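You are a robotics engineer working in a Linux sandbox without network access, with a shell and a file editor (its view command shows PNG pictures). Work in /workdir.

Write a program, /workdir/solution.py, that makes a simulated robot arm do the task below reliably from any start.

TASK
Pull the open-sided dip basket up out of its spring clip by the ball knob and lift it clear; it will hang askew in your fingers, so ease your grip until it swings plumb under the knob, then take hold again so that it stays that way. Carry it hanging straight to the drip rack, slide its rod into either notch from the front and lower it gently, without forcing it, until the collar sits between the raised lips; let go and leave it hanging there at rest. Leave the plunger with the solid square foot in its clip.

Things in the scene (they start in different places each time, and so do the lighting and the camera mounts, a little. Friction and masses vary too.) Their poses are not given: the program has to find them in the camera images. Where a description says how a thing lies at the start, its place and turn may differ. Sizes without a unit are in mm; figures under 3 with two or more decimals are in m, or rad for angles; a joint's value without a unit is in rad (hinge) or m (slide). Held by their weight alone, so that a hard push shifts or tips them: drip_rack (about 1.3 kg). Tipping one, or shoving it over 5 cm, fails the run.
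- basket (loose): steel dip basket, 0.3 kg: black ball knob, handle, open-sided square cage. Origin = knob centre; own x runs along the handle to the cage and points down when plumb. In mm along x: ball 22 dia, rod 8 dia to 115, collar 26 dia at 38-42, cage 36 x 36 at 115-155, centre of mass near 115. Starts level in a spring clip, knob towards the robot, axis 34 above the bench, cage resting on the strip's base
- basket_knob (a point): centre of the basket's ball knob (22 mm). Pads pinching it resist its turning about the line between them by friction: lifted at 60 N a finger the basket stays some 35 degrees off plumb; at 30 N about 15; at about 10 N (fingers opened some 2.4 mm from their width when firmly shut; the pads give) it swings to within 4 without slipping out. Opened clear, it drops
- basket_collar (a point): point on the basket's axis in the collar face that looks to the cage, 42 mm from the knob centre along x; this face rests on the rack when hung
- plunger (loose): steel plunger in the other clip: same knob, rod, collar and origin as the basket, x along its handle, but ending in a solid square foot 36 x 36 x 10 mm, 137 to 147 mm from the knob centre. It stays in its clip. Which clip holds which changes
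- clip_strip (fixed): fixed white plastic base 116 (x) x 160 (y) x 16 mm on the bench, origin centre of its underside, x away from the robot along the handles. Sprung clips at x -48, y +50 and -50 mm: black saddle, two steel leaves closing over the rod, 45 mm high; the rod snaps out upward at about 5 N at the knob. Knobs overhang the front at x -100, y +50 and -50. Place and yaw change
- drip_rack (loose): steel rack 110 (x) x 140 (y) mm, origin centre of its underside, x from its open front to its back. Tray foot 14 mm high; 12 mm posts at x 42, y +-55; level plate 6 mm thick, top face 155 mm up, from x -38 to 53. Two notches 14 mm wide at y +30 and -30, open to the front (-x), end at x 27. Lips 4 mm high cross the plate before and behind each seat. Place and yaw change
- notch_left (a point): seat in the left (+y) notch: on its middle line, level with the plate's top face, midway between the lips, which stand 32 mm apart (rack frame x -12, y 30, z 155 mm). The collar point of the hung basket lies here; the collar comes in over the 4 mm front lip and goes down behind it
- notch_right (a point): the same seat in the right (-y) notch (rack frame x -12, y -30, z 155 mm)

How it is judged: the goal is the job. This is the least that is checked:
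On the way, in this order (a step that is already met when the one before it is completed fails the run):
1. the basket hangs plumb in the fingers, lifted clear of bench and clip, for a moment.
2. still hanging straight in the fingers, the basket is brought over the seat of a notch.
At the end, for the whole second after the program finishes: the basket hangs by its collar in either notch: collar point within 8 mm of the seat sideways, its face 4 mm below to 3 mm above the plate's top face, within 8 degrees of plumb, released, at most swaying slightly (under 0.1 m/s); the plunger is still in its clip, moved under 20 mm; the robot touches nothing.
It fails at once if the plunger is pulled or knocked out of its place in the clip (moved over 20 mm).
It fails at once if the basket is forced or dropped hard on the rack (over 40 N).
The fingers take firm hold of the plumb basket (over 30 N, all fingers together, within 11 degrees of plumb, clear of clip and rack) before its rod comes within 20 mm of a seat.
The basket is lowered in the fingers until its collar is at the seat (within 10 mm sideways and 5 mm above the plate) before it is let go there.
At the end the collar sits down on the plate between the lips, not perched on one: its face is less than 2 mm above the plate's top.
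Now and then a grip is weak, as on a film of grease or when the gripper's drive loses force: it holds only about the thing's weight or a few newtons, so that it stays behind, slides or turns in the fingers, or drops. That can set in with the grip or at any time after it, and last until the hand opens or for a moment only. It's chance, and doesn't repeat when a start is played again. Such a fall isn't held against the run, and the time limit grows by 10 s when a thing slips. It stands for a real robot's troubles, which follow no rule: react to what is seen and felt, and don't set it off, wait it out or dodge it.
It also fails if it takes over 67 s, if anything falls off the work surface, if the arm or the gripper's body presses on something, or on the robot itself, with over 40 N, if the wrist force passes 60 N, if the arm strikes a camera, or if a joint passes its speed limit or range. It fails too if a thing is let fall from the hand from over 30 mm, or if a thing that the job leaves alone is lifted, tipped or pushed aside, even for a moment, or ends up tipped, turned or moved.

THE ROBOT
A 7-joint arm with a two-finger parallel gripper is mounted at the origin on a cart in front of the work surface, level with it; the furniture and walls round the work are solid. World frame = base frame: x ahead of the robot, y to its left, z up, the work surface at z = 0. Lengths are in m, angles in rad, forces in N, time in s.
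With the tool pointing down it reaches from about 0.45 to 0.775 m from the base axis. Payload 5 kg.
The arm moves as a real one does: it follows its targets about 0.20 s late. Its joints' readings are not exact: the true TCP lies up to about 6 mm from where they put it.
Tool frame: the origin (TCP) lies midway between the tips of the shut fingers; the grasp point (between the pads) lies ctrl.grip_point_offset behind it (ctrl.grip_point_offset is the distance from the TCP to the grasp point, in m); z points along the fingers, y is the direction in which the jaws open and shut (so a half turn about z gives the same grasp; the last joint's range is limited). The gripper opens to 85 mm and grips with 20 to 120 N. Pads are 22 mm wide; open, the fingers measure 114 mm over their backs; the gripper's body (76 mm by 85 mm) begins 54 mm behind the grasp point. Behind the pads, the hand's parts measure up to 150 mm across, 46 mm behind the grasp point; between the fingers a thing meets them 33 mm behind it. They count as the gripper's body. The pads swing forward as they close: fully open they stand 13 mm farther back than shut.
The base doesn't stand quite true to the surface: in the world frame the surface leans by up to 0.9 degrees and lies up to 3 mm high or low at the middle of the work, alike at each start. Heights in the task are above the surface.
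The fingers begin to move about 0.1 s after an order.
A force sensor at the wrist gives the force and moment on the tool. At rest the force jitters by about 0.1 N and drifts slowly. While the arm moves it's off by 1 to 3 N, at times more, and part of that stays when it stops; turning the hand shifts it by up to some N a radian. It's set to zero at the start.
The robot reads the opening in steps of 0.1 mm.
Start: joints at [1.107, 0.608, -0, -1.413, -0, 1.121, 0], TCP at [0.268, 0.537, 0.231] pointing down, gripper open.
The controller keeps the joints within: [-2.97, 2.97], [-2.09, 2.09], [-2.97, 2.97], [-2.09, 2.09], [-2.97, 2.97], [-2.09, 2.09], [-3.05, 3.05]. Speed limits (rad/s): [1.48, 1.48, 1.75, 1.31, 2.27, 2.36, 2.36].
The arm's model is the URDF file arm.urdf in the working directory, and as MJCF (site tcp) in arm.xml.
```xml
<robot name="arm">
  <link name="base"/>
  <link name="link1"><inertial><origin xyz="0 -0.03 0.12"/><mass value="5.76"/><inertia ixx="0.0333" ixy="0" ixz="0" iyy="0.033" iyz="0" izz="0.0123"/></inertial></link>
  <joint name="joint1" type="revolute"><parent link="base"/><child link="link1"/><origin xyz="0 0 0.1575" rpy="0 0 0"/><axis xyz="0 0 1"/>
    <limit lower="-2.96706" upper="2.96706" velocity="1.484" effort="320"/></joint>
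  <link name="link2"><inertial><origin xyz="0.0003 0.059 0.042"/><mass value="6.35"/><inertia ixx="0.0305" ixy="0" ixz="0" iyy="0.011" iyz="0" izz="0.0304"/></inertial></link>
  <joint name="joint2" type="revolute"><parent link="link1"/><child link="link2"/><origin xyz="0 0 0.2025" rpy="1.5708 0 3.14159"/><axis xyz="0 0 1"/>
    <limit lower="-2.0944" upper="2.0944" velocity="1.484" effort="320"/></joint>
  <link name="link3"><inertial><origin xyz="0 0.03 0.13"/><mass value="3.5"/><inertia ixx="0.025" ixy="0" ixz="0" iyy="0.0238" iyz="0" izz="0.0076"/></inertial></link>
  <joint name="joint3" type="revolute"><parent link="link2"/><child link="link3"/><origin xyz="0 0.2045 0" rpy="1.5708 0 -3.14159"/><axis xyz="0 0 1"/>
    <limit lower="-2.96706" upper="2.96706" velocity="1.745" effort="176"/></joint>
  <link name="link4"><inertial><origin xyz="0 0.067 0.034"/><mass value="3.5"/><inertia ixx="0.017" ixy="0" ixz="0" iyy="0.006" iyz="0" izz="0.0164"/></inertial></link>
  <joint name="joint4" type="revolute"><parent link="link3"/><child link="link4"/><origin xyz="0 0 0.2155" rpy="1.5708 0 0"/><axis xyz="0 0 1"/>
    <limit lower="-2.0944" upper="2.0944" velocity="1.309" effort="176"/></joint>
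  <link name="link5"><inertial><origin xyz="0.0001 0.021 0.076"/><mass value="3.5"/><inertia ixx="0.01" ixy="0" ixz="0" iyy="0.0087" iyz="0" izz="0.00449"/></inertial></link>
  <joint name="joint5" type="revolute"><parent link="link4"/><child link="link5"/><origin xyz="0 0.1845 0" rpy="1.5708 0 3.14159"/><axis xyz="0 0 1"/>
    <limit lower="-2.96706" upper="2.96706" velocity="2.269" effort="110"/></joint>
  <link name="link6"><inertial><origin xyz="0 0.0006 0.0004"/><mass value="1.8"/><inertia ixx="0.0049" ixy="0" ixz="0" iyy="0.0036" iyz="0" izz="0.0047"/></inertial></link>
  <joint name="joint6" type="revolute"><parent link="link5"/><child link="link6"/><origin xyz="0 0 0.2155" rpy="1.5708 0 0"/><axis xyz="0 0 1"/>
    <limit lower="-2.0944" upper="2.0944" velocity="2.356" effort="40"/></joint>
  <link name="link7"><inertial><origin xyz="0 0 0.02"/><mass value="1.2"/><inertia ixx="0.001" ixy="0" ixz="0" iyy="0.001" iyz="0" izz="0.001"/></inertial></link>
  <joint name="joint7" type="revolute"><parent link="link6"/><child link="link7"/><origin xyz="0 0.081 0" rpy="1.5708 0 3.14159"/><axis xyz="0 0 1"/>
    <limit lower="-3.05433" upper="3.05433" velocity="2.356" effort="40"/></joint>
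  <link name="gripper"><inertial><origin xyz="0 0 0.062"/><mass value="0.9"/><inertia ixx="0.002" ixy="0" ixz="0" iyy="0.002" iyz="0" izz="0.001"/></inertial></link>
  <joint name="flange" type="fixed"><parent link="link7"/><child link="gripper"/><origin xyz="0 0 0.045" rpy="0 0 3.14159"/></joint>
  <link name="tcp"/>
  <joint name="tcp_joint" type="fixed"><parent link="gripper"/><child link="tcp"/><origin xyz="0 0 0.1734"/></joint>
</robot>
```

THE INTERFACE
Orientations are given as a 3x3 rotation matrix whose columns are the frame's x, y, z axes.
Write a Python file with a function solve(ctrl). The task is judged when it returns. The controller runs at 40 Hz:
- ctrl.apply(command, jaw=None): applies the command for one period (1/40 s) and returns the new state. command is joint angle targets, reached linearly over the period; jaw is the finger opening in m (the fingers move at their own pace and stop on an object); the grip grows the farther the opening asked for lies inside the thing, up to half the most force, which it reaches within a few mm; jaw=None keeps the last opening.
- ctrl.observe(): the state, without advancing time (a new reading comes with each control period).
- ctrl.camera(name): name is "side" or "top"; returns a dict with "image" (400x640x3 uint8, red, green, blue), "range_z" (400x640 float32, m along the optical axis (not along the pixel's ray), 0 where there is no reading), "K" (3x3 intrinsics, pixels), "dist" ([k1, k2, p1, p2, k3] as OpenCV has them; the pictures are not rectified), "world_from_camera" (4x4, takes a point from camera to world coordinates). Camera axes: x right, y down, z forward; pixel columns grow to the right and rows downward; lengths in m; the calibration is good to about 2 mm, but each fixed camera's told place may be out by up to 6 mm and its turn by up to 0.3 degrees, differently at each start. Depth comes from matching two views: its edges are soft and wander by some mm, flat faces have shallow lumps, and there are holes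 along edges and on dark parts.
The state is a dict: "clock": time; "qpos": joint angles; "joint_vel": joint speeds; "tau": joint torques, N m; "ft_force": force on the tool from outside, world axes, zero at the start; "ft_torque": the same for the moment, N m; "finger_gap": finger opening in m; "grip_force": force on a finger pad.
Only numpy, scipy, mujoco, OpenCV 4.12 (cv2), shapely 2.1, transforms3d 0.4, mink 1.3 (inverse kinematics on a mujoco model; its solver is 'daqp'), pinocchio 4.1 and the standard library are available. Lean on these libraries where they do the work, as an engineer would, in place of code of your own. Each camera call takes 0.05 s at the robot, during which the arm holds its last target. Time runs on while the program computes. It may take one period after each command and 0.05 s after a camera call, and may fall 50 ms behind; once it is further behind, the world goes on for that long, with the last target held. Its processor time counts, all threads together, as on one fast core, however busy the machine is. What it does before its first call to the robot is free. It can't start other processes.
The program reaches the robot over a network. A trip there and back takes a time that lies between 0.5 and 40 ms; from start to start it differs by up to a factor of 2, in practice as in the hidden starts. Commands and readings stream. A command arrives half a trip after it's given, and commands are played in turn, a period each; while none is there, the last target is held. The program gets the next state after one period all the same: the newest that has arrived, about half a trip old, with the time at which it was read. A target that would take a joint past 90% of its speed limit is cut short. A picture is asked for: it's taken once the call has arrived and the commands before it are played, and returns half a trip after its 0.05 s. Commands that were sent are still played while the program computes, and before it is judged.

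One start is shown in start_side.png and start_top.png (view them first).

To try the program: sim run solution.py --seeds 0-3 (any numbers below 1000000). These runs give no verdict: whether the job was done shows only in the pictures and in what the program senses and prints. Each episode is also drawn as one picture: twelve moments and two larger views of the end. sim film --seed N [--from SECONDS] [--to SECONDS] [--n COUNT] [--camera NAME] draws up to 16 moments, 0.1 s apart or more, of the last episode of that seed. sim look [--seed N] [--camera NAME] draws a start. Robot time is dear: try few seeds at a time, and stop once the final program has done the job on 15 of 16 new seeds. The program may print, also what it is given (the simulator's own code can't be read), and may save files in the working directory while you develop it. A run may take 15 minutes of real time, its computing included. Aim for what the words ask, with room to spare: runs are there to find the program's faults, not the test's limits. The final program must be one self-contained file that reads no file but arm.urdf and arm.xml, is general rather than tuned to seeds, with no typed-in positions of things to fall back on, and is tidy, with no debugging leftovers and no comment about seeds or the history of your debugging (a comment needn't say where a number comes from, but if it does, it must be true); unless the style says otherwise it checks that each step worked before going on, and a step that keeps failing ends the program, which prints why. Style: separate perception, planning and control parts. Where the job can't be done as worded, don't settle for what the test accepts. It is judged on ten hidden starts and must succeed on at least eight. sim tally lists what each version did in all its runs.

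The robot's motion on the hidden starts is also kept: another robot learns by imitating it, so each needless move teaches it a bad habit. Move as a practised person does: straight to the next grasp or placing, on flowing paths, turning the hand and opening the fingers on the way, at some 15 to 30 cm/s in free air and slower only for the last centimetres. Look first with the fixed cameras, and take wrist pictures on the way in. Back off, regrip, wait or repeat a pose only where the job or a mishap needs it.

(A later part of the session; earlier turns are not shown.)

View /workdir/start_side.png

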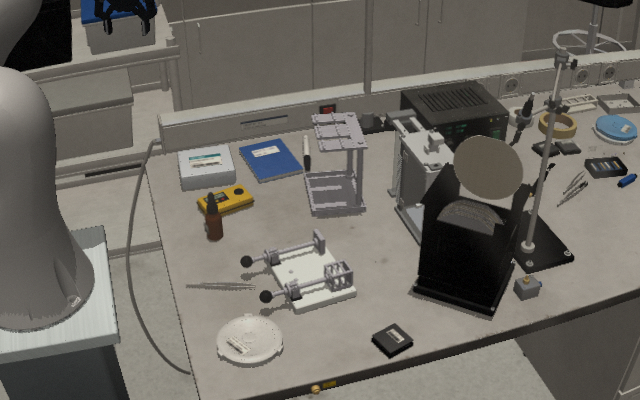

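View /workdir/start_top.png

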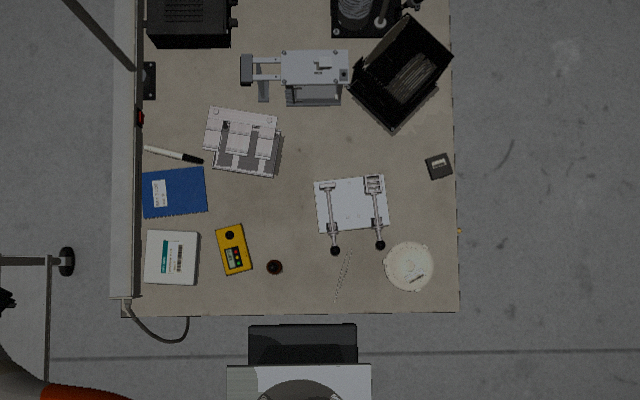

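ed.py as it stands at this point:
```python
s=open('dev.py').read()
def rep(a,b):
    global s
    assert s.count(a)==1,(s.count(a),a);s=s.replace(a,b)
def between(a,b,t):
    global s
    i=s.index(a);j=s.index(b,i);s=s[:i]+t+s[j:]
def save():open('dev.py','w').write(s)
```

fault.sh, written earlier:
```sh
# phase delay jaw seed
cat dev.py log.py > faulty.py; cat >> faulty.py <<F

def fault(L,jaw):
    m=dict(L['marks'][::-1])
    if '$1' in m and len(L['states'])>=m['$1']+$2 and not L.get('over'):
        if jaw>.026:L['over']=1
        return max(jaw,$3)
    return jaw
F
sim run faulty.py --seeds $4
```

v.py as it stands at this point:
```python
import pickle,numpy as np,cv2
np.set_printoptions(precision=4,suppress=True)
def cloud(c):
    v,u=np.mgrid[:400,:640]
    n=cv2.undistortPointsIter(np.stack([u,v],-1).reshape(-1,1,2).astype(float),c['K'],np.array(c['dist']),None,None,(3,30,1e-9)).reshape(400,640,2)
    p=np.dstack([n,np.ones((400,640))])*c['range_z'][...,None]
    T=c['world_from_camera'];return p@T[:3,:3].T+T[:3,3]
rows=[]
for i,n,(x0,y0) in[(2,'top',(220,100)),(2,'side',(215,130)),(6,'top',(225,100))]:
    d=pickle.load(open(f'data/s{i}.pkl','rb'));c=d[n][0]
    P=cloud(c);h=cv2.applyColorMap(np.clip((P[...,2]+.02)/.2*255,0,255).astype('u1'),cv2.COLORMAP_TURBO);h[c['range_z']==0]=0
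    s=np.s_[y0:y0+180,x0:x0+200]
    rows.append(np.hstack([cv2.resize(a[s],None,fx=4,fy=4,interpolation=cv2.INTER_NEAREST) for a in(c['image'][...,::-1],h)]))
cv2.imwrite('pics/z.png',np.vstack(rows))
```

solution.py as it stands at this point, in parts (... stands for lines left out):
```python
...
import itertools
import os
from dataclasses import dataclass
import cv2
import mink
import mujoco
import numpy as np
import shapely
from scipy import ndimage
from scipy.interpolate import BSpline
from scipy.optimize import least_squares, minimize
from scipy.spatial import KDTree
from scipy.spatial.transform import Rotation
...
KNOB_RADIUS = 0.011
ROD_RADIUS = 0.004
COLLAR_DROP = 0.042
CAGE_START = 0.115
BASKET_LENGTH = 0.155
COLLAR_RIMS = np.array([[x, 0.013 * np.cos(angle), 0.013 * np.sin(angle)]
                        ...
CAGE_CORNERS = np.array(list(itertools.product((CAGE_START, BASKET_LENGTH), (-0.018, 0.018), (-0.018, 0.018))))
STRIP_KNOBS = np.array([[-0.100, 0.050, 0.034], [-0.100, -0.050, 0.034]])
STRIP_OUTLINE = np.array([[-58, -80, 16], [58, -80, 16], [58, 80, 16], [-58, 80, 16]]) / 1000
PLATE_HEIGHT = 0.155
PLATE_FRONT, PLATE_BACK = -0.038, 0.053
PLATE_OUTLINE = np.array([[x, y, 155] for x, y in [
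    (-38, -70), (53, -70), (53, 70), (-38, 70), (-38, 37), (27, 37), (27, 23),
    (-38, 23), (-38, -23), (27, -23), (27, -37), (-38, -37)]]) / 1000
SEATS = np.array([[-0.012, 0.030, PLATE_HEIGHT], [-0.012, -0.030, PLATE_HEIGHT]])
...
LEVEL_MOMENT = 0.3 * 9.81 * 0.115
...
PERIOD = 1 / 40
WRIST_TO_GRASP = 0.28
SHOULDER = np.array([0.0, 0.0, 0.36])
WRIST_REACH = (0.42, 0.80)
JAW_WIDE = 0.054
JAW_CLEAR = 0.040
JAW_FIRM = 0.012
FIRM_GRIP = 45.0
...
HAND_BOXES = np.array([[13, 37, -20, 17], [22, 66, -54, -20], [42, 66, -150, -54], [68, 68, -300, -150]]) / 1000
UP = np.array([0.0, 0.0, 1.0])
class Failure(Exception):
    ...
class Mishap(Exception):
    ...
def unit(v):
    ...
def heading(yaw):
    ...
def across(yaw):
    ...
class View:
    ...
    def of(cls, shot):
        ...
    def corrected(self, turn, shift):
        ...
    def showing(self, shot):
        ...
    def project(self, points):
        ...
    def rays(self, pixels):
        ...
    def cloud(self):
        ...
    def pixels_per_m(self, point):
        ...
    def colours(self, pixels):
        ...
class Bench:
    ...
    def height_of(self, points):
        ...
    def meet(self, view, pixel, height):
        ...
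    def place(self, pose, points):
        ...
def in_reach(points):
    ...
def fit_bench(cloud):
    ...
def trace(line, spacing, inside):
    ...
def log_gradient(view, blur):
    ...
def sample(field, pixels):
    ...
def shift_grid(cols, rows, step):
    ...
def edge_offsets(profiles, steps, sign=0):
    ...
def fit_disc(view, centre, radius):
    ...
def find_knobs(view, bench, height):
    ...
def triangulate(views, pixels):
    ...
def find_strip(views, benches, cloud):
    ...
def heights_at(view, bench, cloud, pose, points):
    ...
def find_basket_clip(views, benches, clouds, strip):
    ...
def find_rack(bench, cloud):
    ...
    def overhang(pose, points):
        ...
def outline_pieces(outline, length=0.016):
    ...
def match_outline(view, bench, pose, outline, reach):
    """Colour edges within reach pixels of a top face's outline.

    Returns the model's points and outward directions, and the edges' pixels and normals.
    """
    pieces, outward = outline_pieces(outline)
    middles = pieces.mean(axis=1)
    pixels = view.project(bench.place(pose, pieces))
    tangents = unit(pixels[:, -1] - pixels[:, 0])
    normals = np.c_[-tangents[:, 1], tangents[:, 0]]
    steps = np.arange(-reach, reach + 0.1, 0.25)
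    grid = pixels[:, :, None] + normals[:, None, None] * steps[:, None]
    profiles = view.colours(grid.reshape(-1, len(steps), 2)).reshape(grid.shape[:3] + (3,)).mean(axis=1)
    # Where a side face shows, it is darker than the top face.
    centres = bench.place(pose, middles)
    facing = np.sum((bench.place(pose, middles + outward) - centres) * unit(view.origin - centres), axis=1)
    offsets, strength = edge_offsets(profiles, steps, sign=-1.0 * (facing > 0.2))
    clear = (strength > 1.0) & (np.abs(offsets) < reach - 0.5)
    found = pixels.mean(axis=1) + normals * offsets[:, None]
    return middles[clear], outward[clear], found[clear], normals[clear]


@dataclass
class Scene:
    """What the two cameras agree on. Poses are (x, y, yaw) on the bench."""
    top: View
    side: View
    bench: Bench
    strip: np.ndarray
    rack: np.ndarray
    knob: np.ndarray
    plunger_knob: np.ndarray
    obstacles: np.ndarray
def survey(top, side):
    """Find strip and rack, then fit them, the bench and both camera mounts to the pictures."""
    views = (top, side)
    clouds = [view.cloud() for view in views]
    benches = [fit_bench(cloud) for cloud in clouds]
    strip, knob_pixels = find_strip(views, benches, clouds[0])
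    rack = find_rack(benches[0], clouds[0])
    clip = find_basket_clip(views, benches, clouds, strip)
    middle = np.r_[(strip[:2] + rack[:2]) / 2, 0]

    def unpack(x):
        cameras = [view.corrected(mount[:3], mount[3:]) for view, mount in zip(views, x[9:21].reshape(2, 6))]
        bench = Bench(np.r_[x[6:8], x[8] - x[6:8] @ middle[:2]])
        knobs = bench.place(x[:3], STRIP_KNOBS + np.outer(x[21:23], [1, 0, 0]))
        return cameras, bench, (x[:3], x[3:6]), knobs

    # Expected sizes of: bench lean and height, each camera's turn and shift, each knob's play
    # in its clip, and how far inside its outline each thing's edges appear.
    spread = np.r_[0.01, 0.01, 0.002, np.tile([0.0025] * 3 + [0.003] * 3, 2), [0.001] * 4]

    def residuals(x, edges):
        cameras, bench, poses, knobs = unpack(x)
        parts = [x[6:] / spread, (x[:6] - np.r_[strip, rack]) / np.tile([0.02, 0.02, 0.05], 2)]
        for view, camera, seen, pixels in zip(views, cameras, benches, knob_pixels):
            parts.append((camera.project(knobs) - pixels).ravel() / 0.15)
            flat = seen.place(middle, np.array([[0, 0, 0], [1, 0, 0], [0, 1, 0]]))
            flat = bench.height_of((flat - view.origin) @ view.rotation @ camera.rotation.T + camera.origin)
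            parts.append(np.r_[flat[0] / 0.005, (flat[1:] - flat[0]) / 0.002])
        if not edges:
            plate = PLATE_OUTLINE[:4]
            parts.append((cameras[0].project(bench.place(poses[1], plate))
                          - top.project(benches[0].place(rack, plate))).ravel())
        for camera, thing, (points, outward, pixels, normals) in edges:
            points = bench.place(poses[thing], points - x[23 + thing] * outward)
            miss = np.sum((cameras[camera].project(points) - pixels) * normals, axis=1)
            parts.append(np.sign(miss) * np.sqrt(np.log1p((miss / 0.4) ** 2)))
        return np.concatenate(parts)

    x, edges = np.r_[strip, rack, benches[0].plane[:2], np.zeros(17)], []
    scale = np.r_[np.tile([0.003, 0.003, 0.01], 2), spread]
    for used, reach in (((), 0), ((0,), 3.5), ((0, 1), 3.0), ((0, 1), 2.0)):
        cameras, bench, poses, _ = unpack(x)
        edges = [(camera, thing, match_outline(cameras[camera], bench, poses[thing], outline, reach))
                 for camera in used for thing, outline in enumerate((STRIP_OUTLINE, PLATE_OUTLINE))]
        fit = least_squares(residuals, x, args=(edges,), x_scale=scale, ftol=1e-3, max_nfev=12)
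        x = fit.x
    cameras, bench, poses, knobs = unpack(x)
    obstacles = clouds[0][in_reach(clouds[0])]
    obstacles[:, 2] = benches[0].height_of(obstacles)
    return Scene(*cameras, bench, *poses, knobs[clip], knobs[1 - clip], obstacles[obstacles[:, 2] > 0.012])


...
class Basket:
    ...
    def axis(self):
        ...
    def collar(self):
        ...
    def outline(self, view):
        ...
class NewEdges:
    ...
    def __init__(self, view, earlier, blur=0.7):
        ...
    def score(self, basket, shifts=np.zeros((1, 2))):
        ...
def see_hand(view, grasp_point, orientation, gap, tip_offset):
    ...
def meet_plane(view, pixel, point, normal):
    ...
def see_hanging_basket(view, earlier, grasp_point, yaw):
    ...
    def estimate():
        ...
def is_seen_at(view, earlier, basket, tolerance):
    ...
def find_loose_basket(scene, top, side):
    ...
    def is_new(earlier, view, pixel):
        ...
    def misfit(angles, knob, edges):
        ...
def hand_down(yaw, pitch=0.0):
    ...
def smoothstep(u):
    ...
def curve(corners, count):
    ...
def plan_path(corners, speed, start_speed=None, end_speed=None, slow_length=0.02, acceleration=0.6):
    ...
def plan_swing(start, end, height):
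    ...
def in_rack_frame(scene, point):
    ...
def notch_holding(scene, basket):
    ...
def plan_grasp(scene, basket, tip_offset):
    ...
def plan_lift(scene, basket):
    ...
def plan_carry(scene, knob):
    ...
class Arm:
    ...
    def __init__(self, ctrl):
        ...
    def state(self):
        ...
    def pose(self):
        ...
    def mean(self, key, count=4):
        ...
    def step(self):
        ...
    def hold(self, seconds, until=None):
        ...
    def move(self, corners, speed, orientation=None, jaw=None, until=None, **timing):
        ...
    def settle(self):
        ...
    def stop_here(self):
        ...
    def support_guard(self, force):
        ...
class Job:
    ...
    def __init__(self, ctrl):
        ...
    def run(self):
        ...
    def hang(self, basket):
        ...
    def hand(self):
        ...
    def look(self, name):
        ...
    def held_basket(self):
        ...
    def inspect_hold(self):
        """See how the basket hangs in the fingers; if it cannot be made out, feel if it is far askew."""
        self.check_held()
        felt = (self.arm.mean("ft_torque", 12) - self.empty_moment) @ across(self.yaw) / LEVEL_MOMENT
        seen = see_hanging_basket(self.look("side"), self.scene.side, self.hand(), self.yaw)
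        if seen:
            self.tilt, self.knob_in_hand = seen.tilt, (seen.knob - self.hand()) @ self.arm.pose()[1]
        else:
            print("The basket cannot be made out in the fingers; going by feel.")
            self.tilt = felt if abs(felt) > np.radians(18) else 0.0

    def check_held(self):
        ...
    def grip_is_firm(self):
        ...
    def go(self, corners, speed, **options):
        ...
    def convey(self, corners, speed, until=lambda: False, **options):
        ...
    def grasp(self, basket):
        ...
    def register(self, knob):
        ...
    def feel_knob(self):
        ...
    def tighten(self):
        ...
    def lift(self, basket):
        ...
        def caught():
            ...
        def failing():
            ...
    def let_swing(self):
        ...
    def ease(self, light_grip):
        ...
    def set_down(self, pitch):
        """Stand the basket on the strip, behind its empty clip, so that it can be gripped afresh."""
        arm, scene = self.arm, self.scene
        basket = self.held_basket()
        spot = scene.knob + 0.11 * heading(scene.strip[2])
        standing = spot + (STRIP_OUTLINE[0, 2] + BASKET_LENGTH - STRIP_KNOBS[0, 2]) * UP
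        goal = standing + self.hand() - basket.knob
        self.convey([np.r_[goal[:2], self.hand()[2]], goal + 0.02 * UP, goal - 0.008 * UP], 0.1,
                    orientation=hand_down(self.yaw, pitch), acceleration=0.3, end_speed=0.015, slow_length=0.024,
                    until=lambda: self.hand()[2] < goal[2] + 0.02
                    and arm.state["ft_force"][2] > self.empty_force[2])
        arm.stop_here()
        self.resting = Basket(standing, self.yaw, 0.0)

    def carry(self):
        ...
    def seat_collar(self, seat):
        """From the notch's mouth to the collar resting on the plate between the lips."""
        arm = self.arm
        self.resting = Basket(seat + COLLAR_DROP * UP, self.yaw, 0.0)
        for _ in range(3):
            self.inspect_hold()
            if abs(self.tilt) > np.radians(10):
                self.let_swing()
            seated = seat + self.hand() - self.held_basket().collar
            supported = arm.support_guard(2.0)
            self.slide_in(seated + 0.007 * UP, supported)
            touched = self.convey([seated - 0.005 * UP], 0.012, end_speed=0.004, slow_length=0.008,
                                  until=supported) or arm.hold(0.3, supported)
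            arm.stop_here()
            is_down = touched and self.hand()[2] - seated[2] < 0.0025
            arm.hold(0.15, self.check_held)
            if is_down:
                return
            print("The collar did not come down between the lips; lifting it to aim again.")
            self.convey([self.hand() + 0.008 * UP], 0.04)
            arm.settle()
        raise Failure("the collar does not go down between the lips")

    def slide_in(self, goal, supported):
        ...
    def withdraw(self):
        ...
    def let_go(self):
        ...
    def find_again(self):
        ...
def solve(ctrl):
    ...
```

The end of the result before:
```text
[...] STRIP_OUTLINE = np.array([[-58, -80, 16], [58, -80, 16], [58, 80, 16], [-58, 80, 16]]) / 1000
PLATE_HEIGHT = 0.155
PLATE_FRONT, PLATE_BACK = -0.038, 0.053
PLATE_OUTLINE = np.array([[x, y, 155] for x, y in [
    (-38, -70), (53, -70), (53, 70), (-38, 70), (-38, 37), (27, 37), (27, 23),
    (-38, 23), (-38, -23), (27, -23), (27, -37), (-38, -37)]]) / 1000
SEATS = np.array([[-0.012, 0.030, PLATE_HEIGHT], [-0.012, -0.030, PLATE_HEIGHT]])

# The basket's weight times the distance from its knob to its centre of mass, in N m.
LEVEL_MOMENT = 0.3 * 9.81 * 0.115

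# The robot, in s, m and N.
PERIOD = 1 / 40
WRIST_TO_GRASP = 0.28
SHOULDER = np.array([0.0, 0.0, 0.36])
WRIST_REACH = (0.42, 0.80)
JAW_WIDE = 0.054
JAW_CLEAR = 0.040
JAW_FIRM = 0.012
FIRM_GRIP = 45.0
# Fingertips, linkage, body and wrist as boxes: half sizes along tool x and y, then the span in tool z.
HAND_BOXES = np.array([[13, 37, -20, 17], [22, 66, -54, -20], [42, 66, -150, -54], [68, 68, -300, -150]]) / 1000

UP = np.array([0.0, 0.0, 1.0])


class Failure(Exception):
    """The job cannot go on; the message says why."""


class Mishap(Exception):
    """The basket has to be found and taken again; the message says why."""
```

```bash
cd /workdir; python - <<'E'
from ed import *
rep("np.radians(18)","np.radians(25)")
rep('''            print("The collar did not''','''            if touched and not self.grip_is_firm():
                raise Mishap("the grip went weak and the basket slid down onto the rack")
            print("The collar did not''')
rep('''        arm, scene = self.arm, self.scene
        basket = self.held_basket()
''','''        arm, scene = self.arm, self.scene
''');rep("standing + self.hand() - basket.knob","standing + self.hand() - self.held_basket().knob")
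rep("    plunger_knob: np.ndarray\n","");rep("knobs[clip], knobs[1 - clip],","knobs[clip],")
save()
E
grep -v '#DBG' dev.py > solution.py; sim run solution.py --seeds 100-115 | grep -v -E "drawn|printed:" | sed 's/(forces smoothed.*limit)//'
cat > m.py <<'E'
import cv2,glob,numpy as np
T=[]
for s in range(100,116):
    im=cv2.imread(sorted(glob.glob(f'pics/film_*_{s}.png'))[-1])[780:1050,810:1020];im=cv2.resize(im,None,fx=1.8,fy=1.8,interpolation=cv2.INTER_CUBIC);cv2.putText(im,str(s),(5,20),0,.7,(0,0,255),2);T.append(im)
cv2.imwrite('pics/z.png',np.vstack([np.hstack(T[i:i+4]) for i in range(0,16,4)]))
E
python m.py
```

View /workdir/pics/z.png

```text
seed 100: ran (18.53 s, 0.98 s of it while the program computed)
  peaks : {'wrist_N': 6.62, 'joint_speed': 0.42}
    The basket hangs in the rack.
seed 101: ran (19.71 s, 0.97 s of it while the program computed)
  peaks : {'wrist_N': 6.59, 'joint_speed': 0.43}
    The basket hangs in the rack.
seed 102: ran (19.11 s, 0.82 s of it while the program computed)
  peaks : {'wrist_N': 6.69, 'joint_speed': 0.42}
    The basket hangs in the rack.
seed 103: ran (18.63 s, 1.07 s of it while the program computed)
  peaks : {'wrist_N': 6.69, 'joint_speed': 0.42}
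    The basket hangs in the rack.
seed 104: ran (18.58 s, 0.97 s of it while the program computed)
  peaks : {'wrist_N': 6.56, 'joint_speed': 0.38}
    The basket hangs in the rack.
seed 105: ran (19.0 s, 0.97 s of it while the program computed)
  peaks : {'wrist_N': 6.67, 'joint_speed': 0.45}
    The basket hangs in the rack.
seed 106: ran (19.47 s, 0.79 s of it while the program computed)
  peaks : {'wrist_N': 6.89, 'joint_speed': 0.39}
    The rod touched the notch; giving way.
    The basket hangs in the rack.
seed 107: ran (18.43 s, 0.62 s of it while the program computed)
  peaks : {'wrist_N': 6.47, 'joint_speed': 0.45}
    The basket hangs in the rack.
seed 108: ran (19.9 s, 1.12 s of it while the program computed)
  peaks : {'wrist_N': 6.14, 'joint_speed': 0.4}
    The basket hangs in the rack.
seed 109: ran (29.26 s, 2.08 s of it while the program computed)
  peaks : {'wrist_N': 6.07, 'joint_speed': 0.4}
    Mishap: the grip went weak in the lift.
    The basket hangs in the rack.
seed 110: ran (18.75 s, 1.12 s of it while the program computed)
  peaks : {'wrist_N': 6.73, 'joint_speed': 0.4}
    The basket hangs in the rack.
seed 111: ran (19.07 s, 1.21 s of it while the program computed)
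  peaks : {'wrist_N': 6.54, 'joint_speed': 0.45}
    The basket hangs in the rack.
seed 112: ran (18.77 s, 0.84 s of it while the program computed)
  peaks : {'wrist_N': 6.74, 'joint_speed': 0.43}
    The basket hangs in the rack.
seed 113: ran (21.99 s, 1.18 s of it while the program computed)
  peaks : {'wrist_N': 14.52, 'joint_speed': 0.43}
    The rod touched the notch; giving way.
    The rod touched the notch; giving way.
    The basket hangs in the rack.
seed 114: ran (19.15 s, 1.0 s of it while the program computed)
  peaks : {'wrist_N': 8.95, 'joint_speed': 0.43}
    The basket hangs in the rack.
seed 115: ran (19.91 s, 1.07 s of it while the program computed)
  peaks : {'wrist_N': 6.89, 'joint_speed': 0.4}
    The basket hangs in the rack.
16 run
```

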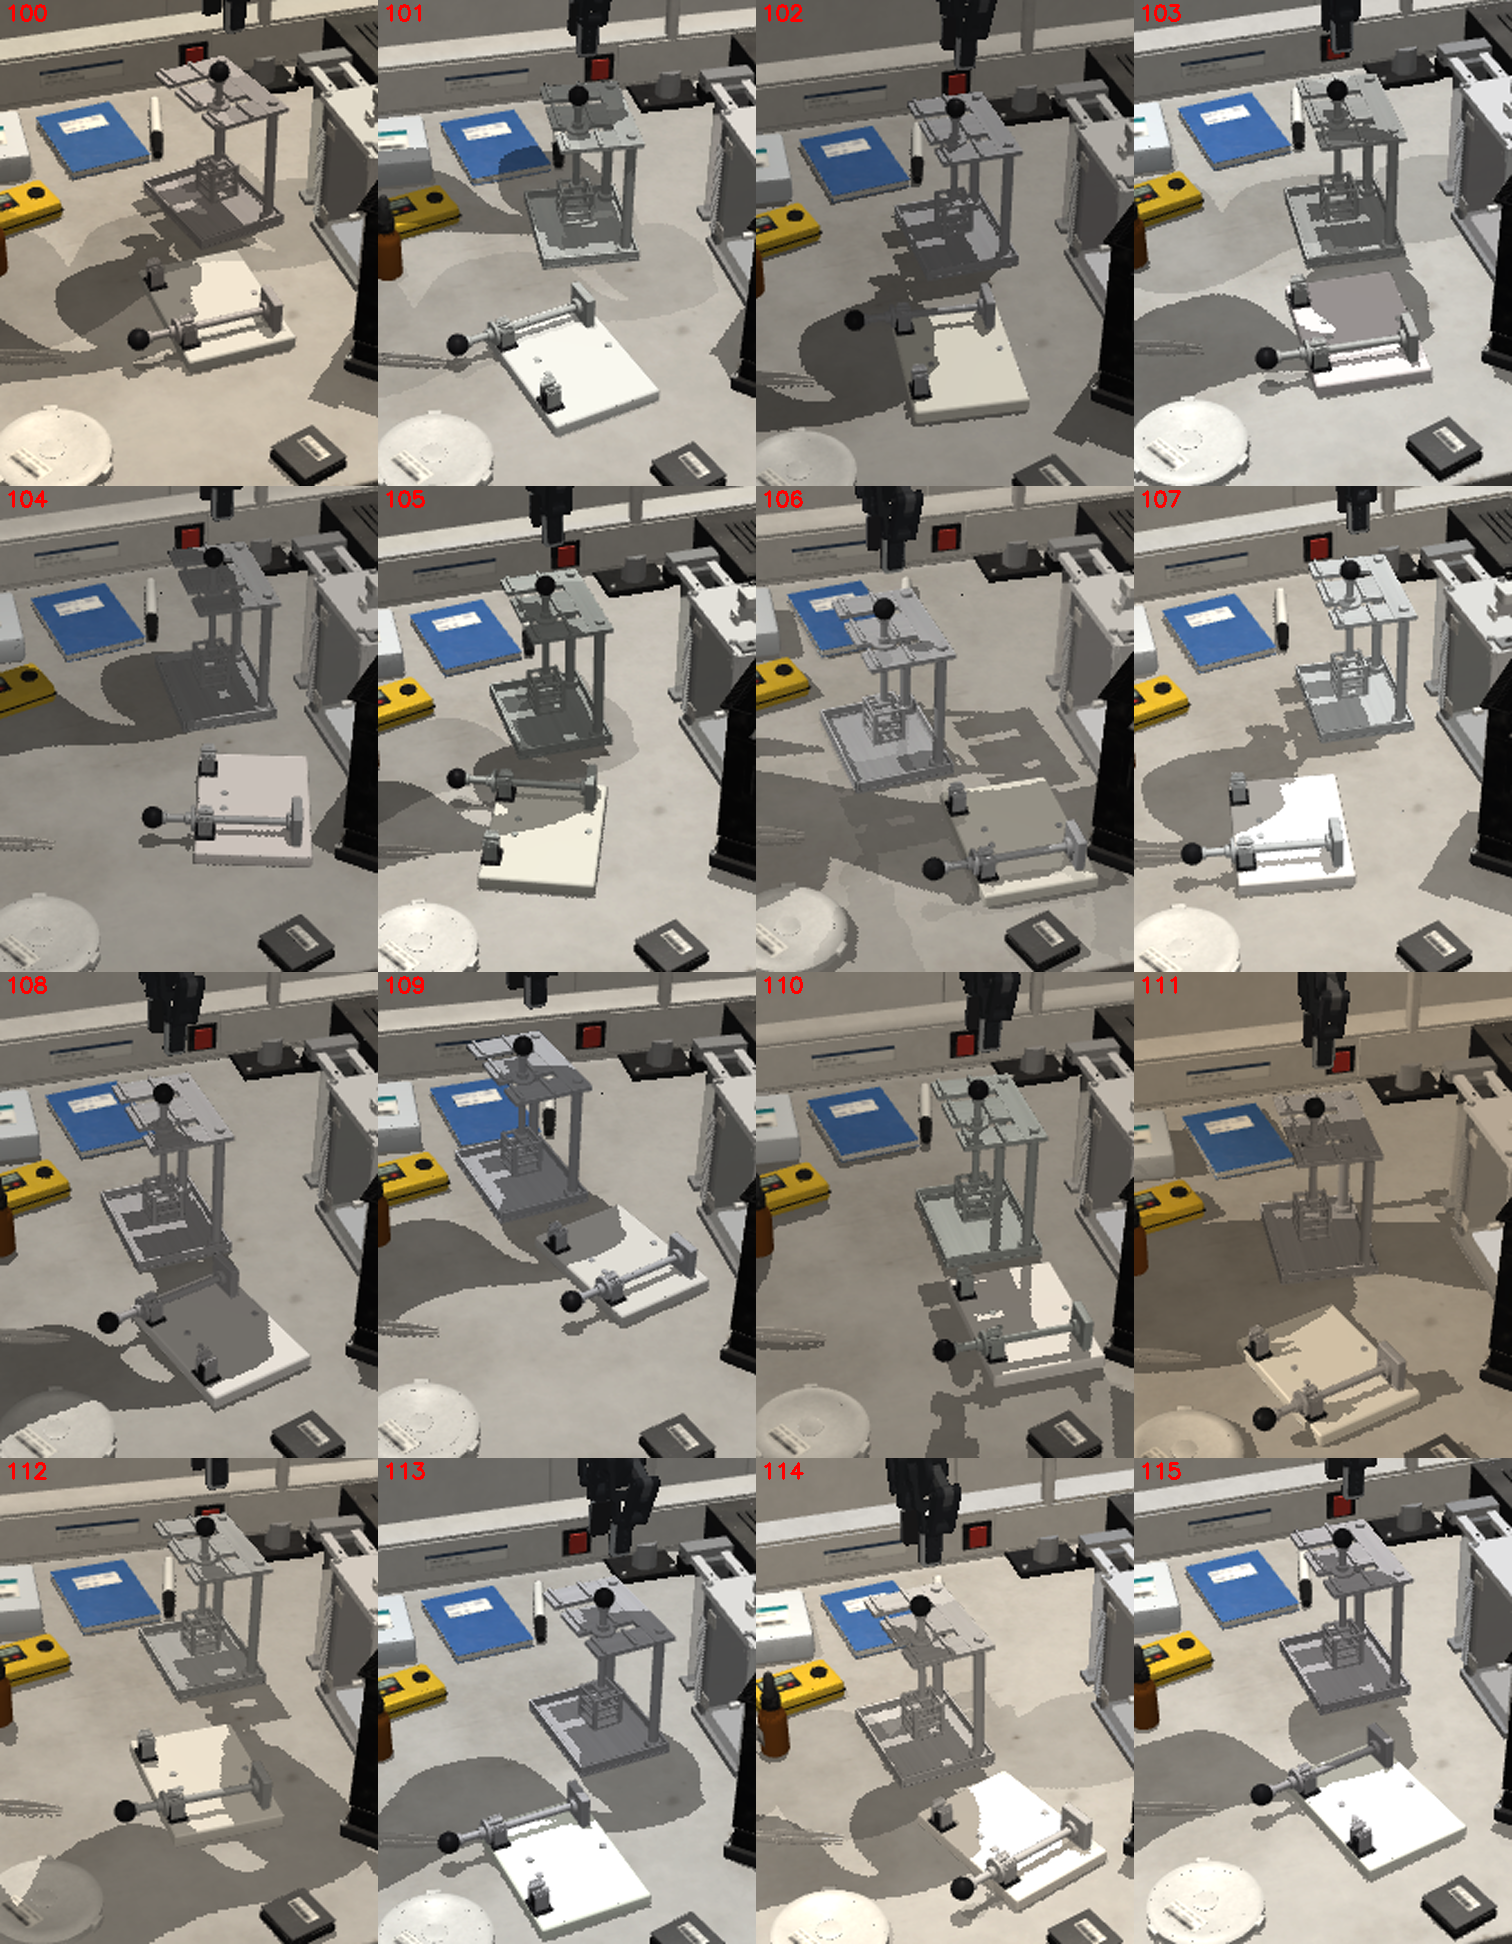

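```bash
cd /workdir; grep -n -i -E "dbg|seed|pickle|open\(|global " solution.py; grep -n "print(" solution.py; wc -l solution.py; sim tally | tail -25; mkdir -p scratch; mv capture.py v.py p0.py perc.py ctl.py e1.py exp.py t?.py ed.py dev.py log.py faulty.py fault.sh m.py data scratch/; ls
```

```text
807:                print(f"Mishap: {mishap}.")
843:            print("The basket cannot be made out in the fingers; going by feel.")
1011:            print("The collar did not come down between the lips; lifting it to aim again.")
1026:            print("The rod touched the notch; giving way.")
1056:        print("The basket hangs in the rack.")
1074:        print(f"Stopped: {failure}")
1074 solution.py
versions 1-9: 53 runs
version 10, faulty.py: 1 runs, on seeds 22; peak wrist force 80 N, highest fall 111 mm, largest shift of a thing to be left alone 0 mm
version 11, faulty.py: 1 runs, on seeds 23; peak wrist force 7 N, highest fall 0 mm, largest shift of a thing to be left alone 0 mm
version 12, faulty.py: 1 runs, on seeds 24; peak wrist force 7 N, highest fall 98 mm, largest shift of a thing to be left alone 0 mm
version 13, faulty.py: 1 runs, on seeds 10; peak wrist force 6 N, highest fall 0 mm, largest shift of a thing to be left alone 0 mm
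version 14, faulty.py: 1 runs, on seeds 27; peak wrist force 7 N, highest fall 24 mm, largest shift of a thing to be left alone 0 mm
version 15, faulty.py: 1 runs, on seeds 25; peak wrist force 6 N, highest fall 26 mm, largest shift of a thing to be left alone 0 mm
version 16, faulty.py: 1 runs, on seeds 26; peak wrist force 7 N, highest fall 94 mm, largest shift of a thing to be left alone 0 mm
version 17, faulty.py: 1 runs, on seeds 23; peak wrist force 7 N, highest fall 0 mm, largest shift of a thing to be left alone 0 mm
version 18, faulty.py: 1 runs, on seeds 28; peak wrist force 7 N, highest fall 0 mm, largest shift of a thing to be left alone 0 mm
version 19, faulty.py: 1 runs, on seeds 28; peak wrist force 7 N, highest fall 0 mm, largest shift of a thing to be left alone 0 mm
version 20, faulty.py: 1 runs, on seeds 28; peak wrist force 7 N, highest fall 0 mm, largest shift of a thing to be left alone 0 mm
version 21, solution.py as it stands: 16 runs, on seeds 100-115; peak wrist force 14 N, highest fall 1 mm, largest shift of a thing to be left alone 0 mm
arm.urdf
arm.xml
pics
scratch
solution.py
start_side.png
start_top.png
```

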